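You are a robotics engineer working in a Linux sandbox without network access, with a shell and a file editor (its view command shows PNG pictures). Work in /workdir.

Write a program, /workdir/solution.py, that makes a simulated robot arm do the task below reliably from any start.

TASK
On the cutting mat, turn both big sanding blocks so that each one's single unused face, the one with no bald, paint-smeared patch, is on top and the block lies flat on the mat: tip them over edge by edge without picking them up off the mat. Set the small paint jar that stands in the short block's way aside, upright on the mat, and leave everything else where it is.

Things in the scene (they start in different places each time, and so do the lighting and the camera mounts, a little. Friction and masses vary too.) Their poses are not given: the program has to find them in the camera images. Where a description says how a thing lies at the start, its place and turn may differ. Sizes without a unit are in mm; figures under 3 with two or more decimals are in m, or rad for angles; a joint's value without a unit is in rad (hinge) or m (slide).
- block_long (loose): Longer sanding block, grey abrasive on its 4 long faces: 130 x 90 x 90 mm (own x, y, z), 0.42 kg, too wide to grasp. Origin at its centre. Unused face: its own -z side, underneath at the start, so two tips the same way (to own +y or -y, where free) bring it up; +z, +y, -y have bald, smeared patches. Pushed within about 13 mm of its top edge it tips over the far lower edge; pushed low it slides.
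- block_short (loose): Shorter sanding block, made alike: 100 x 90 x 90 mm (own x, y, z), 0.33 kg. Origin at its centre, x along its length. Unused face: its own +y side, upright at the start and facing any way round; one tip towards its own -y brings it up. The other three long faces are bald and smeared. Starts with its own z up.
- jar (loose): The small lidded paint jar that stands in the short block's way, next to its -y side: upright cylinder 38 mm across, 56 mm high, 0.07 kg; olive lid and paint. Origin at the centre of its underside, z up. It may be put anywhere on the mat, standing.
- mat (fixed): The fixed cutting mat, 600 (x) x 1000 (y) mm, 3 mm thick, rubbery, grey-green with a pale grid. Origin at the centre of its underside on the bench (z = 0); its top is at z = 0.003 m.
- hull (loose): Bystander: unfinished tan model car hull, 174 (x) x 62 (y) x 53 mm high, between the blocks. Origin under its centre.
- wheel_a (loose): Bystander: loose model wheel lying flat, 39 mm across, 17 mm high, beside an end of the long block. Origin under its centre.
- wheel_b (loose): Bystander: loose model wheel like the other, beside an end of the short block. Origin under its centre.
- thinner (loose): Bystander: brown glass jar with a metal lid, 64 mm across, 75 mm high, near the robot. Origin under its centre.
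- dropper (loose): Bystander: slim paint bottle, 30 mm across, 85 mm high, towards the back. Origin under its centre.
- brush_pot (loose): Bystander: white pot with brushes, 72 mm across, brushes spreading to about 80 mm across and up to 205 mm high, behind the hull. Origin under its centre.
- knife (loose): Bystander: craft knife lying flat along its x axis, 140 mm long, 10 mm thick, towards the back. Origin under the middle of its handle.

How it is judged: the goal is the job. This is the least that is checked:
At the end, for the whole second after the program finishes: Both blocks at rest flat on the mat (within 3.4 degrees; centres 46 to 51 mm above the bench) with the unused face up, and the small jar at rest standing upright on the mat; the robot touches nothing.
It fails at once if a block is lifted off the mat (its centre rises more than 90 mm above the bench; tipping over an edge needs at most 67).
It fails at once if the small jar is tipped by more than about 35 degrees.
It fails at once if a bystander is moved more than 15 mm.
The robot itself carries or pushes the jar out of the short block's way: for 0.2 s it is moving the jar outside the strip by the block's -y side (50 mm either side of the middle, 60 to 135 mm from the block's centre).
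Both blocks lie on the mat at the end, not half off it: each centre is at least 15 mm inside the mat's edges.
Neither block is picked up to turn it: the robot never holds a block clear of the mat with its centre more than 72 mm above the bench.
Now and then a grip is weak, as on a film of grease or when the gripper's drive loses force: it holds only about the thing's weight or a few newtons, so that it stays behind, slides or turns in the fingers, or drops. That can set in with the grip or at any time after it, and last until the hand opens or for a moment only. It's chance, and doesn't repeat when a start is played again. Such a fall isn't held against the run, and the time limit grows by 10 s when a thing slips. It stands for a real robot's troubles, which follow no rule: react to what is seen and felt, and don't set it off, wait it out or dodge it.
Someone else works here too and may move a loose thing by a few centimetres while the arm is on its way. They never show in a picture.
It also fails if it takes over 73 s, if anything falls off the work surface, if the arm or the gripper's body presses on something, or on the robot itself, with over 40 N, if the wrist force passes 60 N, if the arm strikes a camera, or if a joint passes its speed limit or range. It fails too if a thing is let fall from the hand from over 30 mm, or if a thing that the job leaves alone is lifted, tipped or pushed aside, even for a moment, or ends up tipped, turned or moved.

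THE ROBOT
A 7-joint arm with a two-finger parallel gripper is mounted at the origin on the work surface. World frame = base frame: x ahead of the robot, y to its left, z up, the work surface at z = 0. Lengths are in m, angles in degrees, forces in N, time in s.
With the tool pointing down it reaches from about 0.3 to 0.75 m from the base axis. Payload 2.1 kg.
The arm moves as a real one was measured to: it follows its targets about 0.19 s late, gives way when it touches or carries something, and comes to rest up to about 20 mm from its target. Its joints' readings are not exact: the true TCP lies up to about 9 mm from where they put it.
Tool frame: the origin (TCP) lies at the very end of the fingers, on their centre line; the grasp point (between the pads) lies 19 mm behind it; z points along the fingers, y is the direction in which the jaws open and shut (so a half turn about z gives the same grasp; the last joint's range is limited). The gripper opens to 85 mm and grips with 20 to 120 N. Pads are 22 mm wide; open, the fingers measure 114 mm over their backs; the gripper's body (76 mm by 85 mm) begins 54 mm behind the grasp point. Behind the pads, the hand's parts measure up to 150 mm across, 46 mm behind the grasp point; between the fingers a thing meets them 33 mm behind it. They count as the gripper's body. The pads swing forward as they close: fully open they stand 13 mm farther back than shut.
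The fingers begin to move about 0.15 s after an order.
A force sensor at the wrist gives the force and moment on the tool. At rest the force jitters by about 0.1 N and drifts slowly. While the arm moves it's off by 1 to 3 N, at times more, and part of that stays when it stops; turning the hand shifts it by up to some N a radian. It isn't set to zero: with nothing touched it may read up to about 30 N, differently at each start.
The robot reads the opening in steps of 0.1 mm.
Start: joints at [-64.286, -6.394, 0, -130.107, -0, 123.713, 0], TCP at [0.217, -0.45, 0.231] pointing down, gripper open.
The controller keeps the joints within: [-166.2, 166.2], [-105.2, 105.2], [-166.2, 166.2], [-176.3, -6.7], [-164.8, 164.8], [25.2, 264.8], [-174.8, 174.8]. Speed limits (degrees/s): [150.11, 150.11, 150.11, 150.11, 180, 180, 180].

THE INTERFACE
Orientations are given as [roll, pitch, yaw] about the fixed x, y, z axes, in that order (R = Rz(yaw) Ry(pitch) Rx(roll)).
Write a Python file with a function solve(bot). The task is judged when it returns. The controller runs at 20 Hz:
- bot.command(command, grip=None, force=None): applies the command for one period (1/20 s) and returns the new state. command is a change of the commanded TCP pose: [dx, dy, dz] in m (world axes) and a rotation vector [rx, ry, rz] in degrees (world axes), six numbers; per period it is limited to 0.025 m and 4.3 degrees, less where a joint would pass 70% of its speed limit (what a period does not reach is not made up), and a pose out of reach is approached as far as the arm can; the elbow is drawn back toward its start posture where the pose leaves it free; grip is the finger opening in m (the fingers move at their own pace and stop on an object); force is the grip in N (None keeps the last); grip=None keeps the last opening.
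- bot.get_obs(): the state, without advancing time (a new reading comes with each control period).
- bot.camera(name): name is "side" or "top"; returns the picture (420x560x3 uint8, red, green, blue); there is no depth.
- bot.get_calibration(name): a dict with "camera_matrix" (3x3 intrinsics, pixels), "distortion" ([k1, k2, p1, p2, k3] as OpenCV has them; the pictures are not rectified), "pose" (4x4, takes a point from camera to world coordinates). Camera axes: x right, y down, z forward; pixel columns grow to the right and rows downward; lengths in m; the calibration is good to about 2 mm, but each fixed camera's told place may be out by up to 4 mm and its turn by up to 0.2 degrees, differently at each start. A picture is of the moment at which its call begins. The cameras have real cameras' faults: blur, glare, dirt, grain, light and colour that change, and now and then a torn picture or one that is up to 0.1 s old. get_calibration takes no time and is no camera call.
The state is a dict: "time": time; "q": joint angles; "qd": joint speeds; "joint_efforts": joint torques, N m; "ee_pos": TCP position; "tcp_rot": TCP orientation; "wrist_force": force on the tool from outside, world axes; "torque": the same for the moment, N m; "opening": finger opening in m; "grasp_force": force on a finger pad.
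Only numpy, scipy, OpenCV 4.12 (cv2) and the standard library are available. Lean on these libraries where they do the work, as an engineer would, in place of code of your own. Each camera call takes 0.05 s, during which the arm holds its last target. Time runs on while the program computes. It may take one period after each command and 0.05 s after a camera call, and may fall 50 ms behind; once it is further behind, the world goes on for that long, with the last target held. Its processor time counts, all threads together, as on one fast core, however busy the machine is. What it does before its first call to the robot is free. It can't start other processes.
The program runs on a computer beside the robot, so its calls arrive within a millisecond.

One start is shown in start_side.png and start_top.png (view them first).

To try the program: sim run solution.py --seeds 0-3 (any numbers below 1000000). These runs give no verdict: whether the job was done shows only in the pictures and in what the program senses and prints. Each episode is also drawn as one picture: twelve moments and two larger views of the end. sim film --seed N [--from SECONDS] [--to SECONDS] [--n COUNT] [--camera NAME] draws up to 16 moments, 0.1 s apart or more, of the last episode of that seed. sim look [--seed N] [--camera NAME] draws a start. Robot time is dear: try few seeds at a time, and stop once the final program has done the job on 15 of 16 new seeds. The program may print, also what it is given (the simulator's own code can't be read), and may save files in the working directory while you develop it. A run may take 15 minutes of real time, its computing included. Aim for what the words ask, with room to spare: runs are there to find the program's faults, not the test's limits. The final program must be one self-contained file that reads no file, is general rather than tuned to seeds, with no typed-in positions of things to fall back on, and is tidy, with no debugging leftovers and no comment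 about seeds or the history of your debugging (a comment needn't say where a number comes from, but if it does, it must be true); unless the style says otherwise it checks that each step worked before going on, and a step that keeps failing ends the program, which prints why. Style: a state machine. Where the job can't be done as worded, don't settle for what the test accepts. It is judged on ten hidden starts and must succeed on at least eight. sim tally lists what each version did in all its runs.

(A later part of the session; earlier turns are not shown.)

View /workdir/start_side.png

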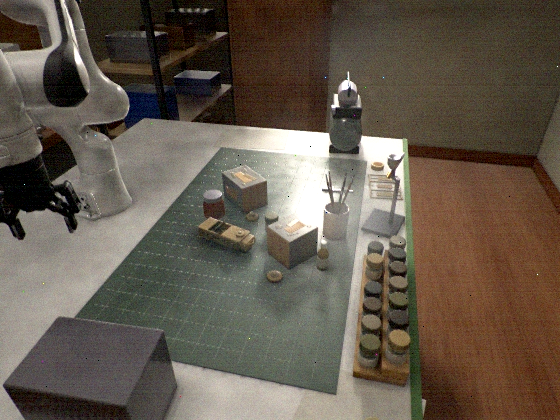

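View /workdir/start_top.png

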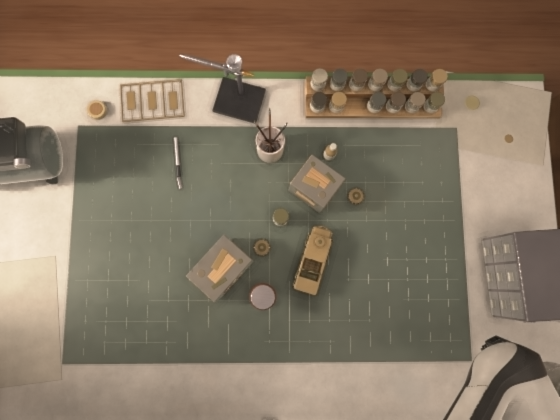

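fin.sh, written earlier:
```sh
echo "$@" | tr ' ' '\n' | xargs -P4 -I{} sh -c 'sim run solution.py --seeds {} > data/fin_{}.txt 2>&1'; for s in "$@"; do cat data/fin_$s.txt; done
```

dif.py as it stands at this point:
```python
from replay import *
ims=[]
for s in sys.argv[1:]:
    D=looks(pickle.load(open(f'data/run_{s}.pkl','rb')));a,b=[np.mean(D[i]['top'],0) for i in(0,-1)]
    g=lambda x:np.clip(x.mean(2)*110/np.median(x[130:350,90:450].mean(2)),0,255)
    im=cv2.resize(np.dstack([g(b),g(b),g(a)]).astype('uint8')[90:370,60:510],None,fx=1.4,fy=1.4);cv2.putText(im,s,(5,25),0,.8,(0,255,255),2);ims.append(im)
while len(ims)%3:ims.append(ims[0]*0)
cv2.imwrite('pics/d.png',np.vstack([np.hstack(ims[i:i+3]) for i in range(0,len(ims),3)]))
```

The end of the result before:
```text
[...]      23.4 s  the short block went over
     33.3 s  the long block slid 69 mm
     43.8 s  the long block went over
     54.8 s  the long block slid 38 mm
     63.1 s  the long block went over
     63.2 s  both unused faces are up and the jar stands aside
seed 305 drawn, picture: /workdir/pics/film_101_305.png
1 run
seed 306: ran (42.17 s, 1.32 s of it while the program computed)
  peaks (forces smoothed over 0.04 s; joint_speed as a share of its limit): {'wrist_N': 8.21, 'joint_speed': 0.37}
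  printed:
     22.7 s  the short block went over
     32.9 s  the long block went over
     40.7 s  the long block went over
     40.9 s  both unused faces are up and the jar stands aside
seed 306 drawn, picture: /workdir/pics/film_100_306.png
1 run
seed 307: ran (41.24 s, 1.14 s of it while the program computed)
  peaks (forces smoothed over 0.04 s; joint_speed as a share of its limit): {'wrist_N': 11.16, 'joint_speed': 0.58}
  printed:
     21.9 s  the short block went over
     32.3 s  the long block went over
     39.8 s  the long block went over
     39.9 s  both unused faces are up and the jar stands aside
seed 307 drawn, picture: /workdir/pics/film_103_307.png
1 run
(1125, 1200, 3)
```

```bash
cd /workdir && bash fin.sh 308 309 310 311
```

```bash
cd /workdir && bash fin.sh 312 313 314 315; cat > ends.py <<'E'
import cv2,glob,numpy as np,sys
S=sys.argv[2:];T=[]
for s in S:
    im=cv2.imread(sorted(glob.glob(f'pics/film_*_{s}.png'))[-1])
    a,b=im[:225,:300].mean(2),im[450:675,900:].mean(2)
    ov=cv2.resize(np.dstack([b,b,a*np.median(b)/np.median(a)]).clip(0,255).astype('uint8')[60:225,20:240],(400,300),interpolation=2)
    t=np.hstack([im[775:1075,70:550],ov]).copy();cv2.putText(t,s,(5,25),0,.8,(0,255,255),2);T.append(t)
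cv2.imwrite(sys.argv[1],np.vstack([np.hstack(T[i:i+2]) for i in range(0,len(T),2)]))
E
python3 ends.py pics/e1.png $(seq 300 307); python3 ends.py pics/e2.png $(seq 308 315)
```

View /workdir/pics/e1.png

View /workdir/pics/e2.png

```text
seed 308: ran (44.63 s, 1.48 s of it while the program computed)
  peaks (forces smoothed over 0.04 s; joint_speed as a share of its limit): {'wrist_N': 9.57, 'joint_speed': 0.56}
  printed:
     23.6 s  the short block went over
     35.1 s  the long block went over
     43.2 s  the long block went over
     43.3 s  both unused faces are up and the jar stands aside
seed 308 drawn, picture: /workdir/pics/film_104_308.png
1 run
seed 309: ran (42.9 s, 1.35 s of it while the program computed)
  peaks (forces smoothed over 0.04 s; joint_speed as a share of its limit): {'wrist_N': 13.09, 'joint_speed': 0.61}
  printed:
     22.2 s  the short block went over
     33.7 s  the long block went over
     41.4 s  the long block went over
     41.6 s  both unused faces are up and the jar stands aside
seed 309 drawn, picture: /workdir/pics/film_106_309.png
1 run
seed 310: ran (45.45 s, 1.7 s of it while the program computed)
  peaks (forces smoothed over 0.04 s; joint_speed as a share of its limit): {'wrist_N': 20.63, 'joint_speed': 0.42}
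  printed:
      3.9 s  REACH_JAR: the jar seems to have moved
     25.8 s  the short block went over
     36.3 s  the long block went over
     44.0 s  the long block went over
     44.1 s  both unused faces are up and the jar stands aside
seed 310 drawn, picture: /workdir/pics/film_107_310.png
1 run
seed 311: ran (43.98 s, 1.27 s of it while the program computed)
  peaks (forces smoothed over 0.04 s; joint_speed as a share of its limit): {'wrist_N': 17.74, 'joint_speed': 0.62}
  printed:
     24.7 s  the short block went over
     35.1 s  the long block went over
     42.6 s  the long block went over
     42.7 s  both unused faces are up and the jar stands aside
seed 311 drawn, picture: /workdir/pics/film_105_311.png
1 run
```

```text
seed 312: ran (41.88 s, 1.57 s of it while the program computed)
  peaks (forces smoothed over 0.04 s; joint_speed as a share of its limit): {'wrist_N': 10.79, 'joint_speed': 0.62}
  printed:
     22.4 s  the short block went over
     32.7 s  the long block went over
     40.4 s  the long block went over
     40.6 s  both unused faces are up and the jar stands aside
seed 312 drawn, picture: /workdir/pics/film_111_312.png
1 run
seed 313: ran (41.28 s, 1.38 s of it while the program computed)
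  peaks (forces smoothed over 0.04 s; joint_speed as a share of its limit): {'wrist_N': 13.18, 'joint_speed': 0.59}
  printed:
     21.4 s  the short block went over
     32.4 s  the long block went over
     39.8 s  the long block went over
     40.0 s  both unused faces are up and the jar stands aside
seed 313 drawn, picture: /workdir/pics/film_109_313.png
1 run
seed 314: ran (53.87 s, 1.57 s of it while the program computed)
  peaks (forces smoothed over 0.04 s; joint_speed as a share of its limit): {'wrist_N': 11.27, 'joint_speed': 0.63}
  printed:
     24.0 s  the short block went over
     34.9 s  the long block went over
     44.3 s  the long block slid 28 mm
     52.4 s  the long block went over
     52.6 s  both unused faces are up and the jar stands aside
seed 314 drawn, picture: /workdir/pics/film_108_314.png
1 run
seed 315: ran (45.75 s, 1.3 s of it while the program computed)
  peaks (forces smoothed over 0.04 s; joint_speed as a share of its limit): {'wrist_N': 10.68, 'joint_speed': 0.33}
  printed:
     25.6 s  the short block went over
     36.3 s  the long block went over
     44.3 s  the long block went over
     44.5 s  both unused faces are up and the jar stands aside
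seed 315 drawn, picture: /workdir/pics/film_110_315.png
1 run
```

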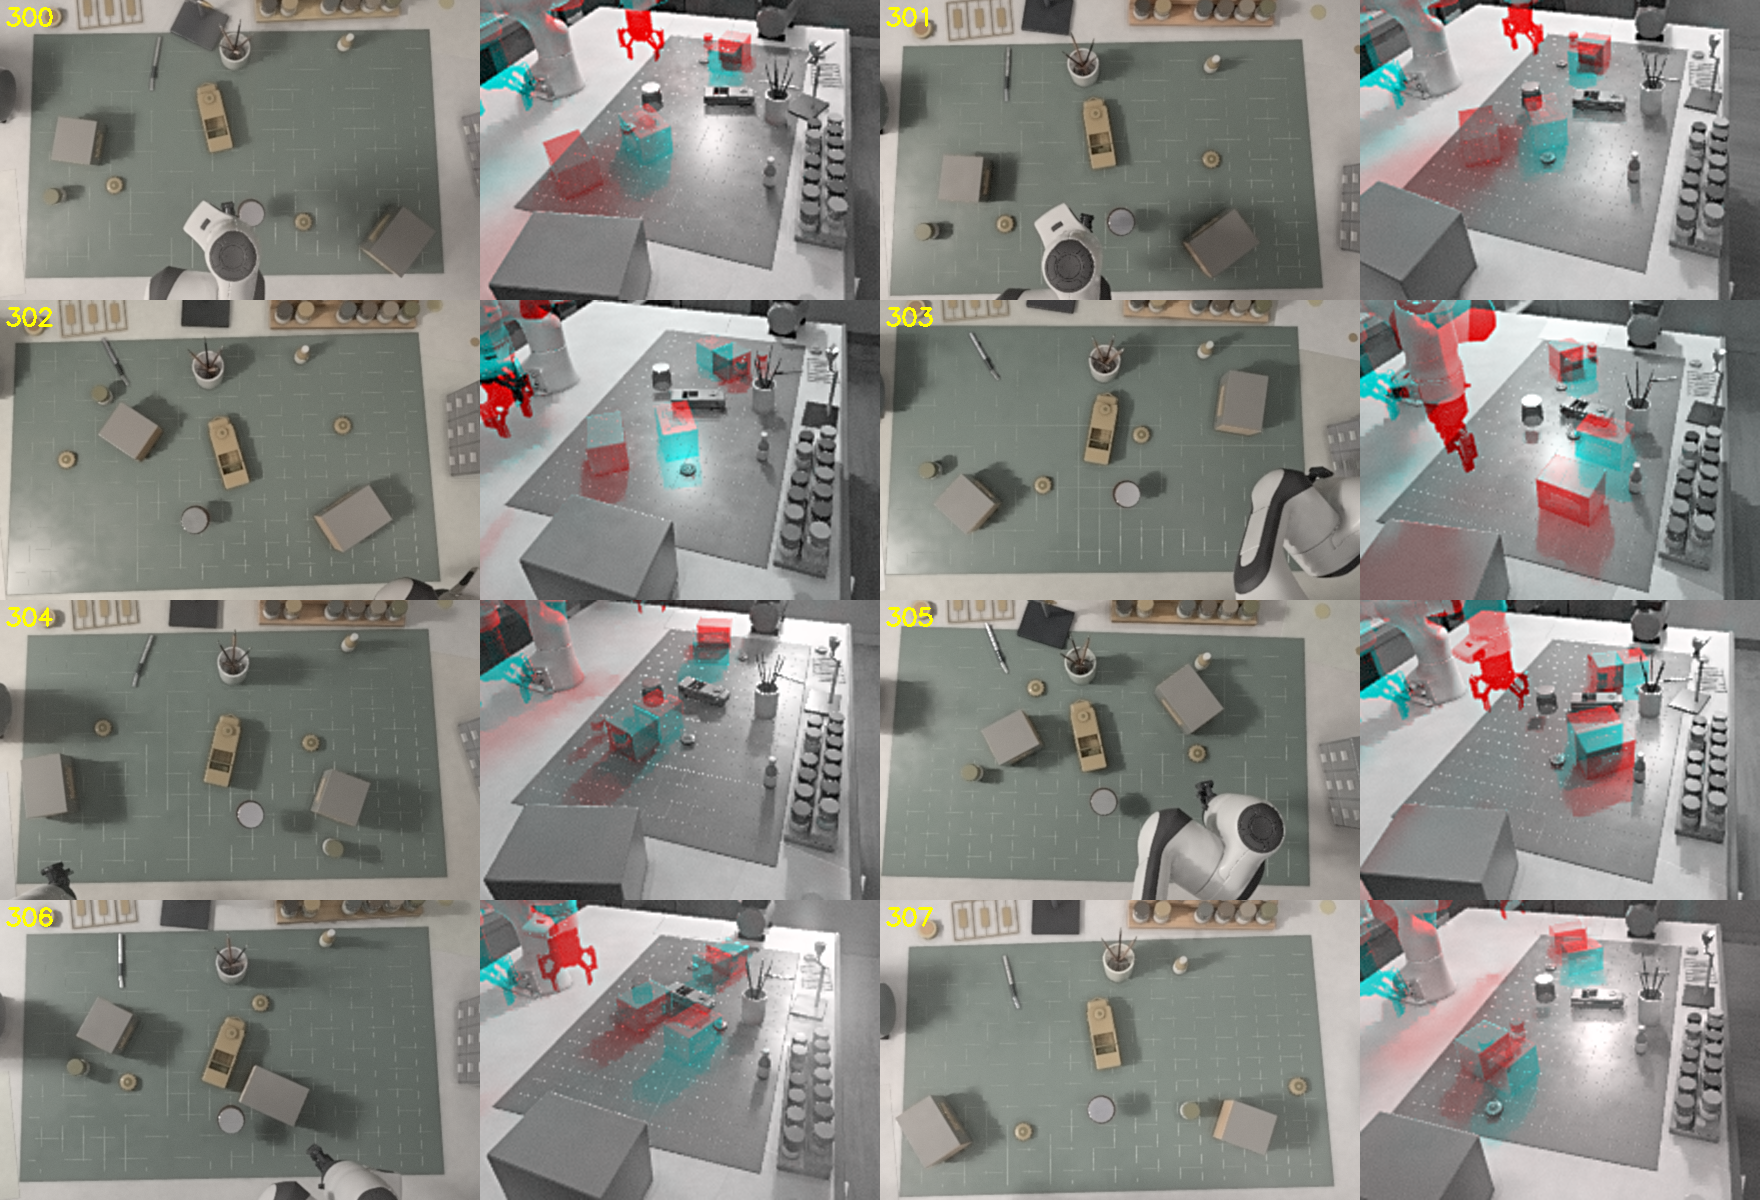

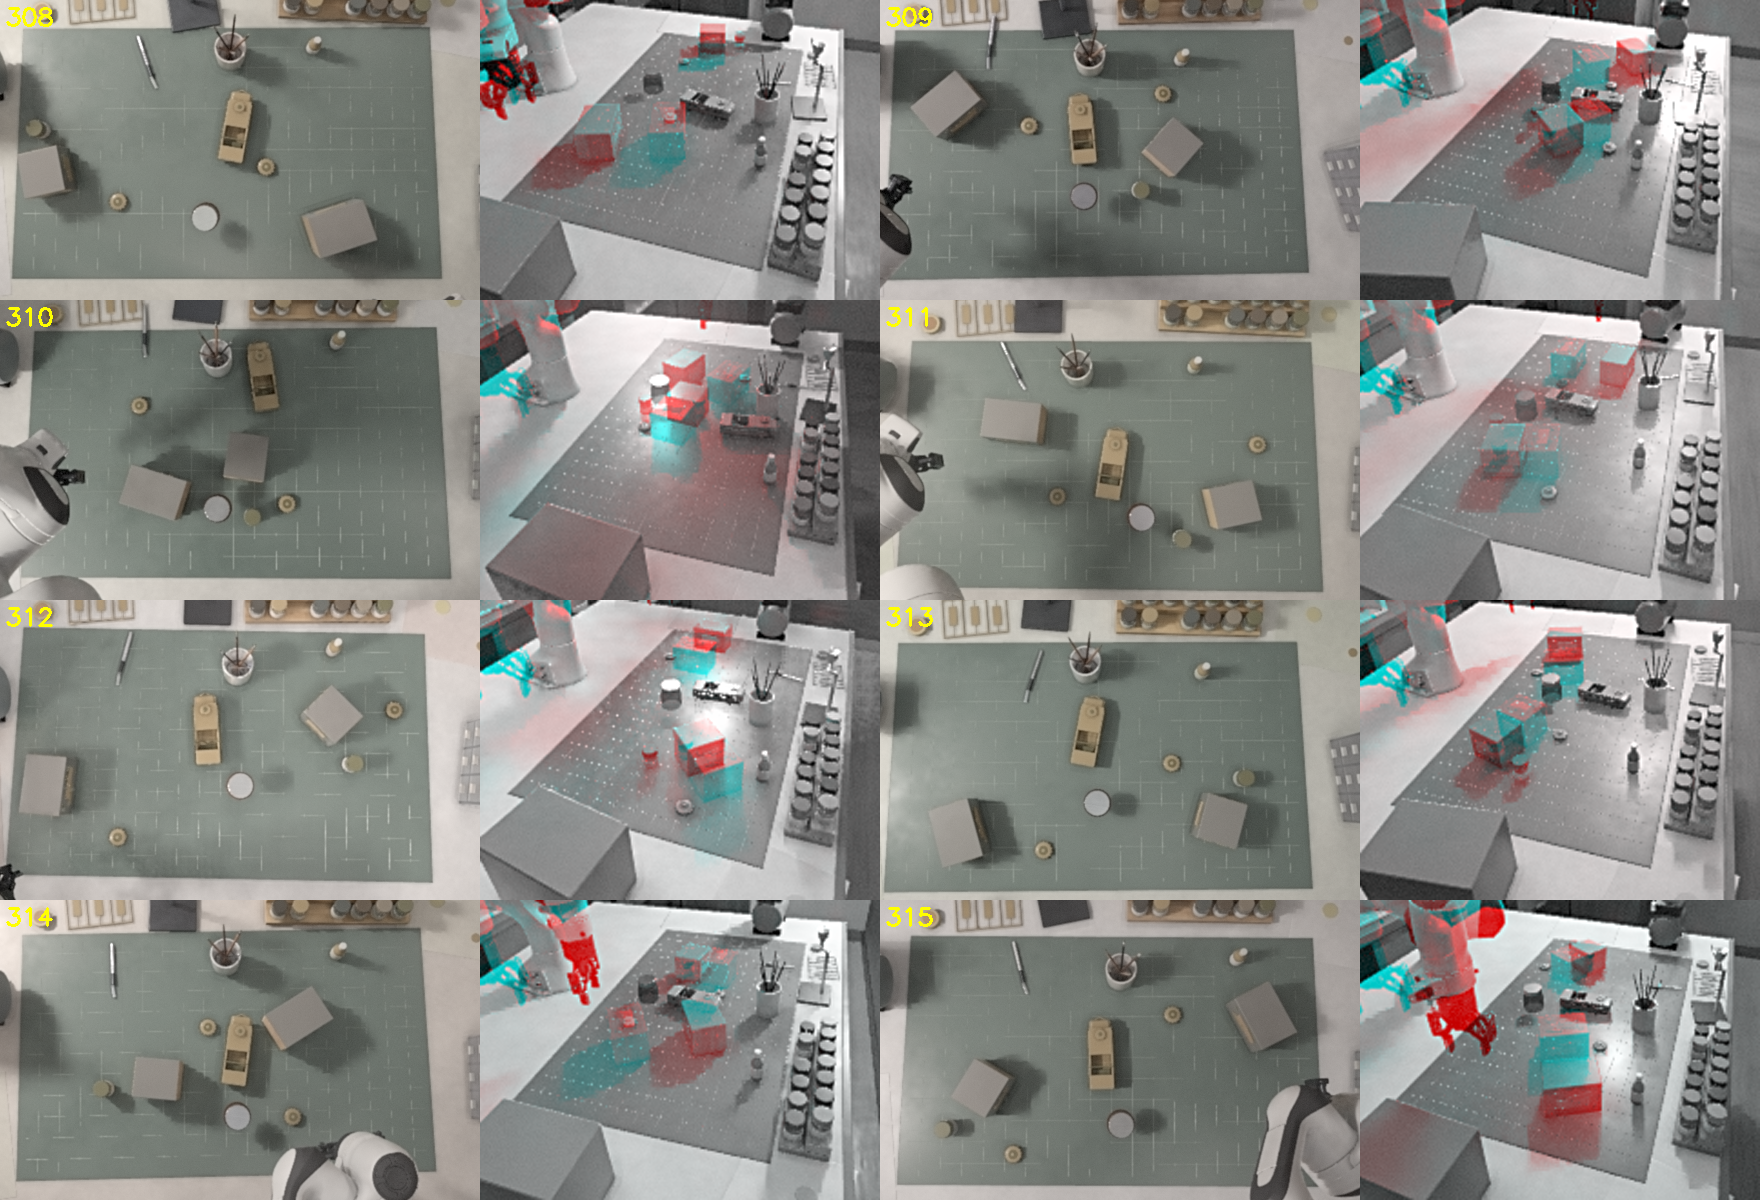

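```bash
cd /workdir && for s in 302 305 306 308 310 314; do e=$(grep -oE "ran \([0-9.]+" data/fin_$s.txt | cut -c6-); sim film --seed $s --from 0 --to $e --n 2 --camera top; done > /tmp/f.txt; cat /tmp/f.txt; python3 - <<'E'
import cv2,numpy as np
T=[]
for l in open('/tmp/f.txt'):
    f=l.split()[-1];im=cv2.imread(f);print(im.shape)
    w=round(im.shape[0]*4/3);a,b=im[:,:w].mean(2),im[:,w:2*w].mean(2)
    t=cv2.resize(np.dstack([b,b,a*np.median(b)/np.median(a)]).clip(0,255).astype('uint8'),(900,675),interpolation=2)[130:580,120:800].copy();cv2.putText(t,f[-7:-4],(5,25),0,.8,(0,255,255),2);T.append(t)
cv2.imwrite('pics/d.png',np.vstack([np.hstack(T[i:i+3]) for i in(0,3)]))
E
sim tally | tail -25; md5sum solution.py
```

View /workdir/pics/d.png

```text
picture: /workdir/pics/part_2_302.png
picture: /workdir/pics/part_3_305.png
picture: /workdir/pics/part_4_306.png
picture: /workdir/pics/part_5_308.png
picture: /workdir/pics/part_6_310.png
picture: /workdir/pics/part_7_314.png
(450, 1200, 3)
(450, 1200, 3)
(450, 1200, 3)
(450, 1200, 3)
(450, 1200, 3)
(450, 1200, 3)
versions 1-66: 84 runs
version 67, dev_202.py: 1 runs, on seeds 202; peak wrist force 14 N, highest fall 4 mm, largest shift of a thing to be left alone 0 mm
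version 68, dev_203.py: 1 runs, on seeds 203; peak wrist force 8 N, highest fall 4 mm, largest shift of a thing to be left alone 0 mm
version 69, dev_40.py: 1 runs, on seeds 40; peak wrist force 11 N, highest fall 4 mm, largest shift of a thing to be left alone 0 mm
version 70, dev_101.py: 1 runs, on seeds 101; peak wrist force 9 N, highest fall 4 mm, largest shift of a thing to be left alone 114 mm
version 71, dev_204.py: 1 runs, on seeds 204; peak wrist force 12 N, highest fall 4 mm, largest shift of a thing to be left alone 0 mm
version 72, dev_205.py: 1 runs, on seeds 205; peak wrist force 9 N, highest fall 4 mm, largest shift of a thing to be left alone 0 mm
version 73, dev_206.py: 1 runs, on seeds 206; peak wrist force 8 N, highest fall 4 mm, largest shift of a thing to be left alone 0 mm
version 74, dev_51.py: 1 runs, on seeds 51; peak wrist force 10 N, highest fall 3 mm, largest shift of a thing to be left alone 0 mm
version 75, dev_209.py: 1 runs, on seeds 209; peak wrist force 11 N, highest fall 4 mm, largest shift of a thing to be left alone 0 mm
version 76, dev_208.py: 1 runs, on seeds 208; peak wrist force 12 N, highest fall 4 mm, largest shift of a thing to be left alone 0 mm
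version 77, dev_207.py: 1 runs, on seeds 207; peak wrist force 15 N, highest fall 4 mm, largest shift of a thing to be left alone 0 mm
version 78, solution.py as it stands: 16 runs, on seeds 300-315; peak wrist force 21 N, highest fall 4 mm, largest shift of a thing to be left alone 0 mm
c92c187cc416176d04651c64b912080a  solution.py
```

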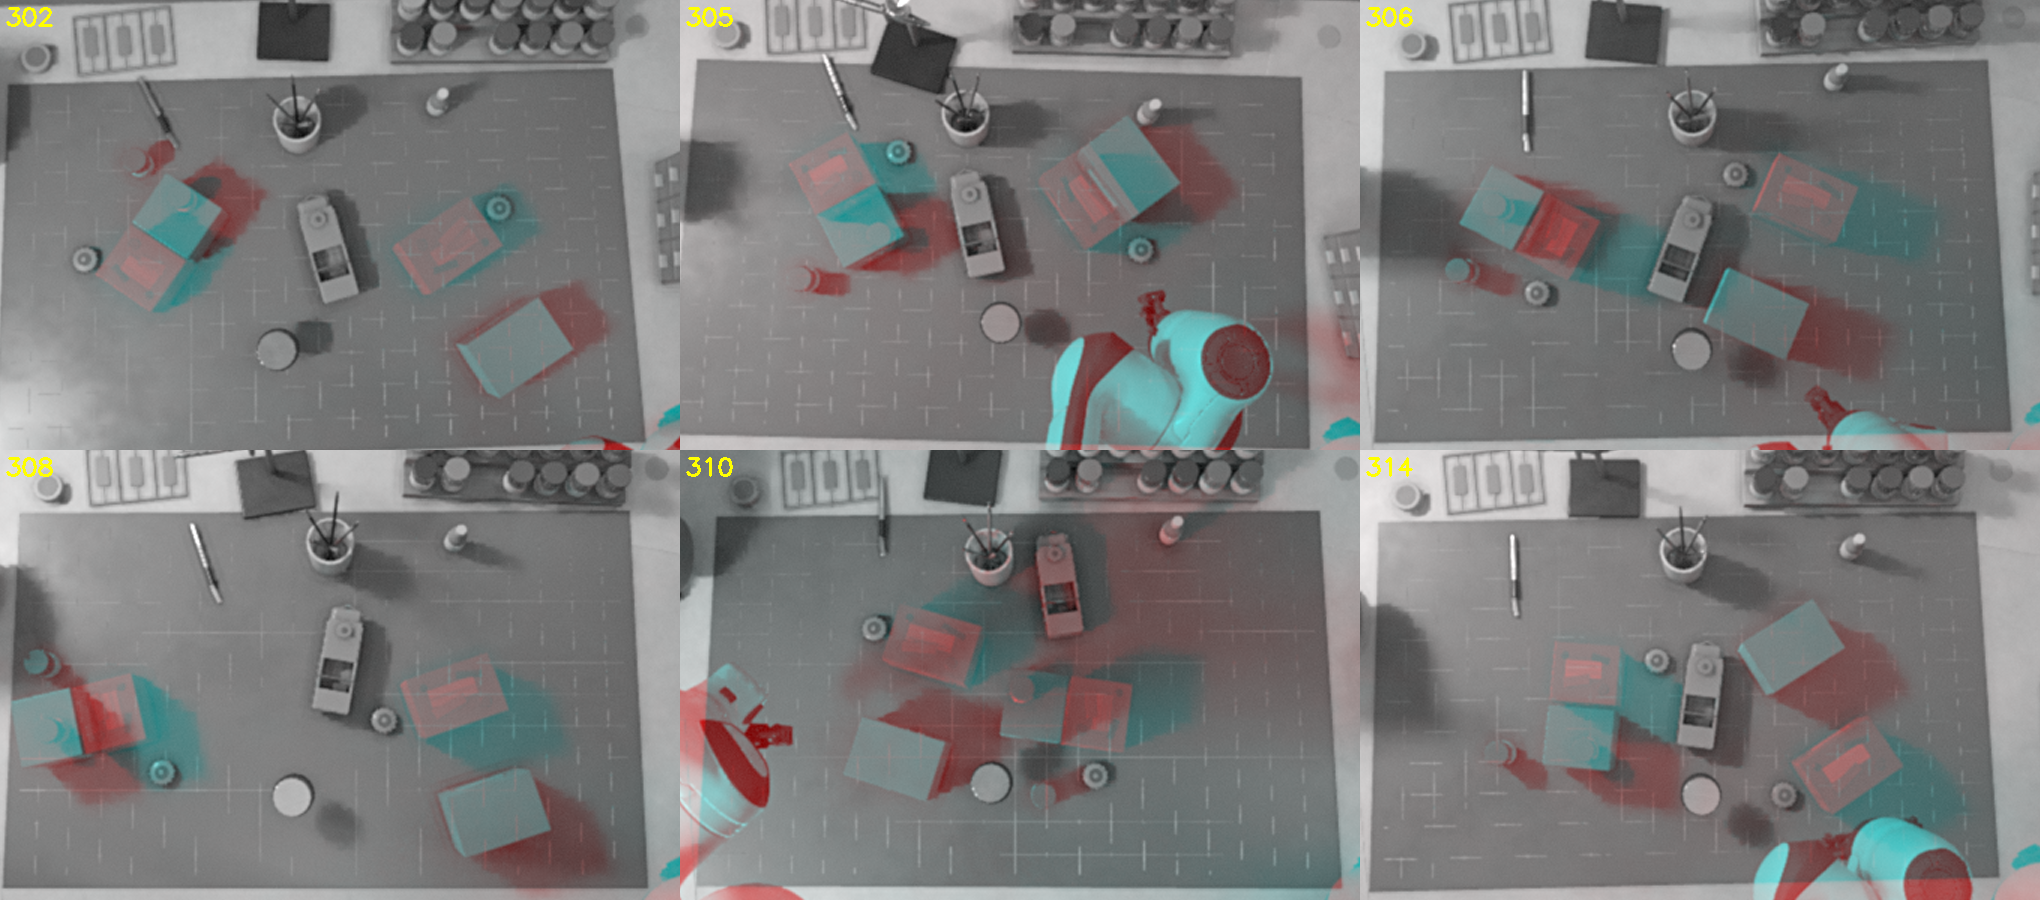

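```bash
cd /workdir && sim tally --help 2>&1 | head -12; sim film --seed 101 --from 49 --to 56 --n 4 --camera top | tee /tmp/f.txt; cp $(awk '{print $2}' /tmp/f.txt) pics/x.png
```

View /workdir/pics/x.png

```text
usage: sim tally [-h] [program]

positional arguments:
  program

options:
  -h, --help  show this help message and exit
picture: /workdir/pics/part_8_101.png
```

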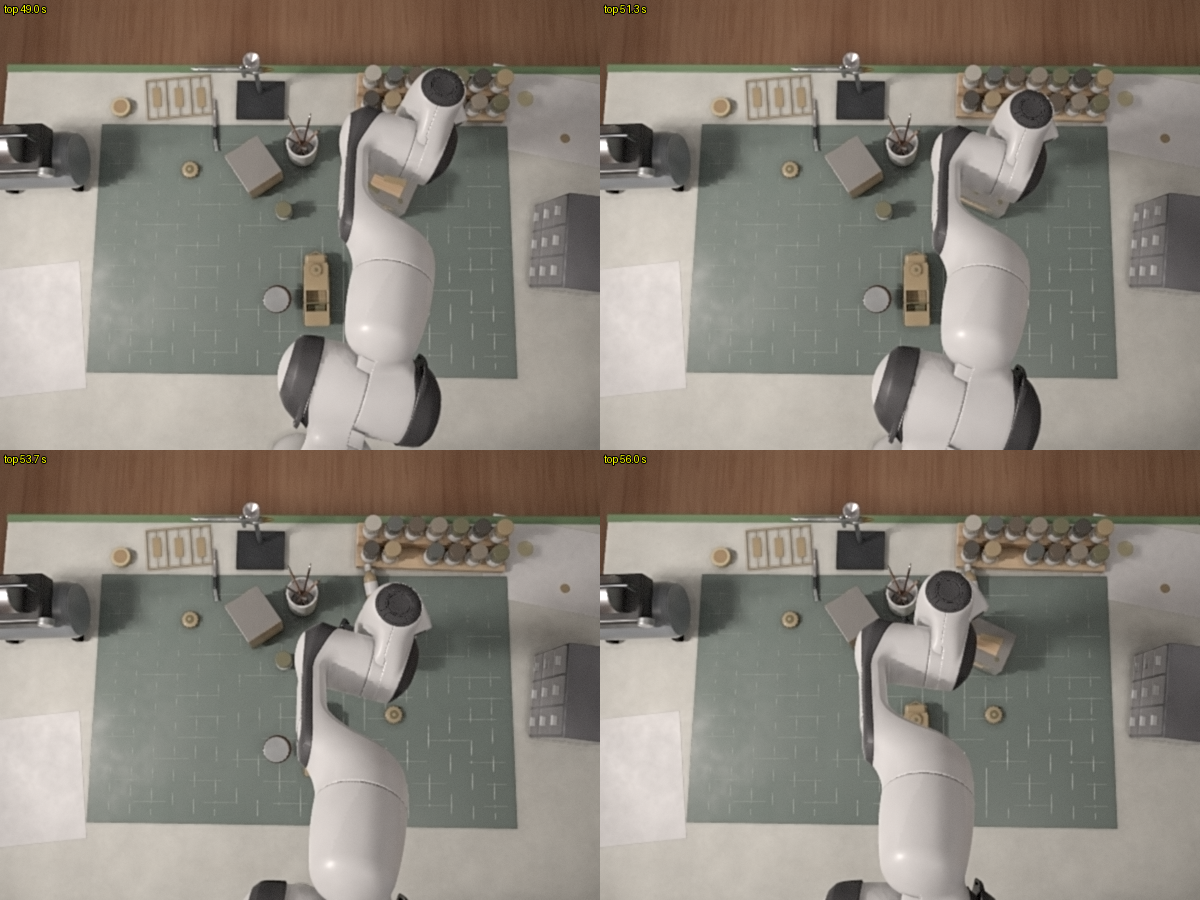

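```bash
cd /workdir && for s in 0 1 2 8 11 18 19 20 25 34 40 100 101 102 103 200 201; do sim tally dev_$s.py 2>&1 | grep "dev_$s.py"; done | sort -u | cut -c1-170; sim tally solution.py | head -20 | cut -c1-170
```

```text
version 69, dev_40.py: 1 runs, on seeds 40; peak wrist force 11 N, highest fall 4 mm, largest shift of a thing to be left alone 0 mm
version 70, dev_101.py: 1 runs, on seeds 101; peak wrist force 9 N, highest fall 4 mm, largest shift of a thing to be left alone 114 mm
versions 1-66: 84 runs
version 67, dev_202.py: 1 runs, on seeds 202; peak wrist force 14 N, highest fall 4 mm, largest shift of a thing to be left alone 0 mm
version 68, dev_203.py: 1 runs, on seeds 203; peak wrist force 8 N, highest fall 4 mm, largest shift of a thing to be left alone 0 mm
version 69, dev_40.py: 1 runs, on seeds 40; peak wrist force 11 N, highest fall 4 mm, largest shift of a thing to be left alone 0 mm
version 70, dev_101.py: 1 runs, on seeds 101; peak wrist force 9 N, highest fall 4 mm, largest shift of a thing to be left alone 114 mm
version 71, dev_204.py: 1 runs, on seeds 204; peak wrist force 12 N, highest fall 4 mm, largest shift of a thing to be left alone 0 mm
version 72, dev_205.py: 1 runs, on seeds 205; peak wrist force 9 N, highest fall 4 mm, largest shift of a thing to be left alone 0 mm
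version 73, dev_206.py: 1 runs, on seeds 206; peak wrist force 8 N, highest fall 4 mm, largest shift of a thing to be left alone 0 mm
version 74, dev_51.py: 1 runs, on seeds 51; peak wrist force 10 N, highest fall 3 mm, largest shift of a thing to be left alone 0 mm
version 75, dev_209.py: 1 runs, on seeds 209; peak wrist force 11 N, highest fall 4 mm, largest shift of a thing to be left alone 0 mm
version 76, dev_208.py: 1 runs, on seeds 208; peak wrist force 12 N, highest fall 4 mm, largest shift of a thing to be left alone 0 mm
version 77, dev_207.py: 1 runs, on seeds 207; peak wrist force 15 N, highest fall 4 mm, largest shift of a thing to be left alone 0 mm
version 78, solution.py as it stands: 16 runs, on seeds 300-315; peak wrist force 21 N, highest fall 4 mm, largest shift of a thing to be left alone 0 mm
```

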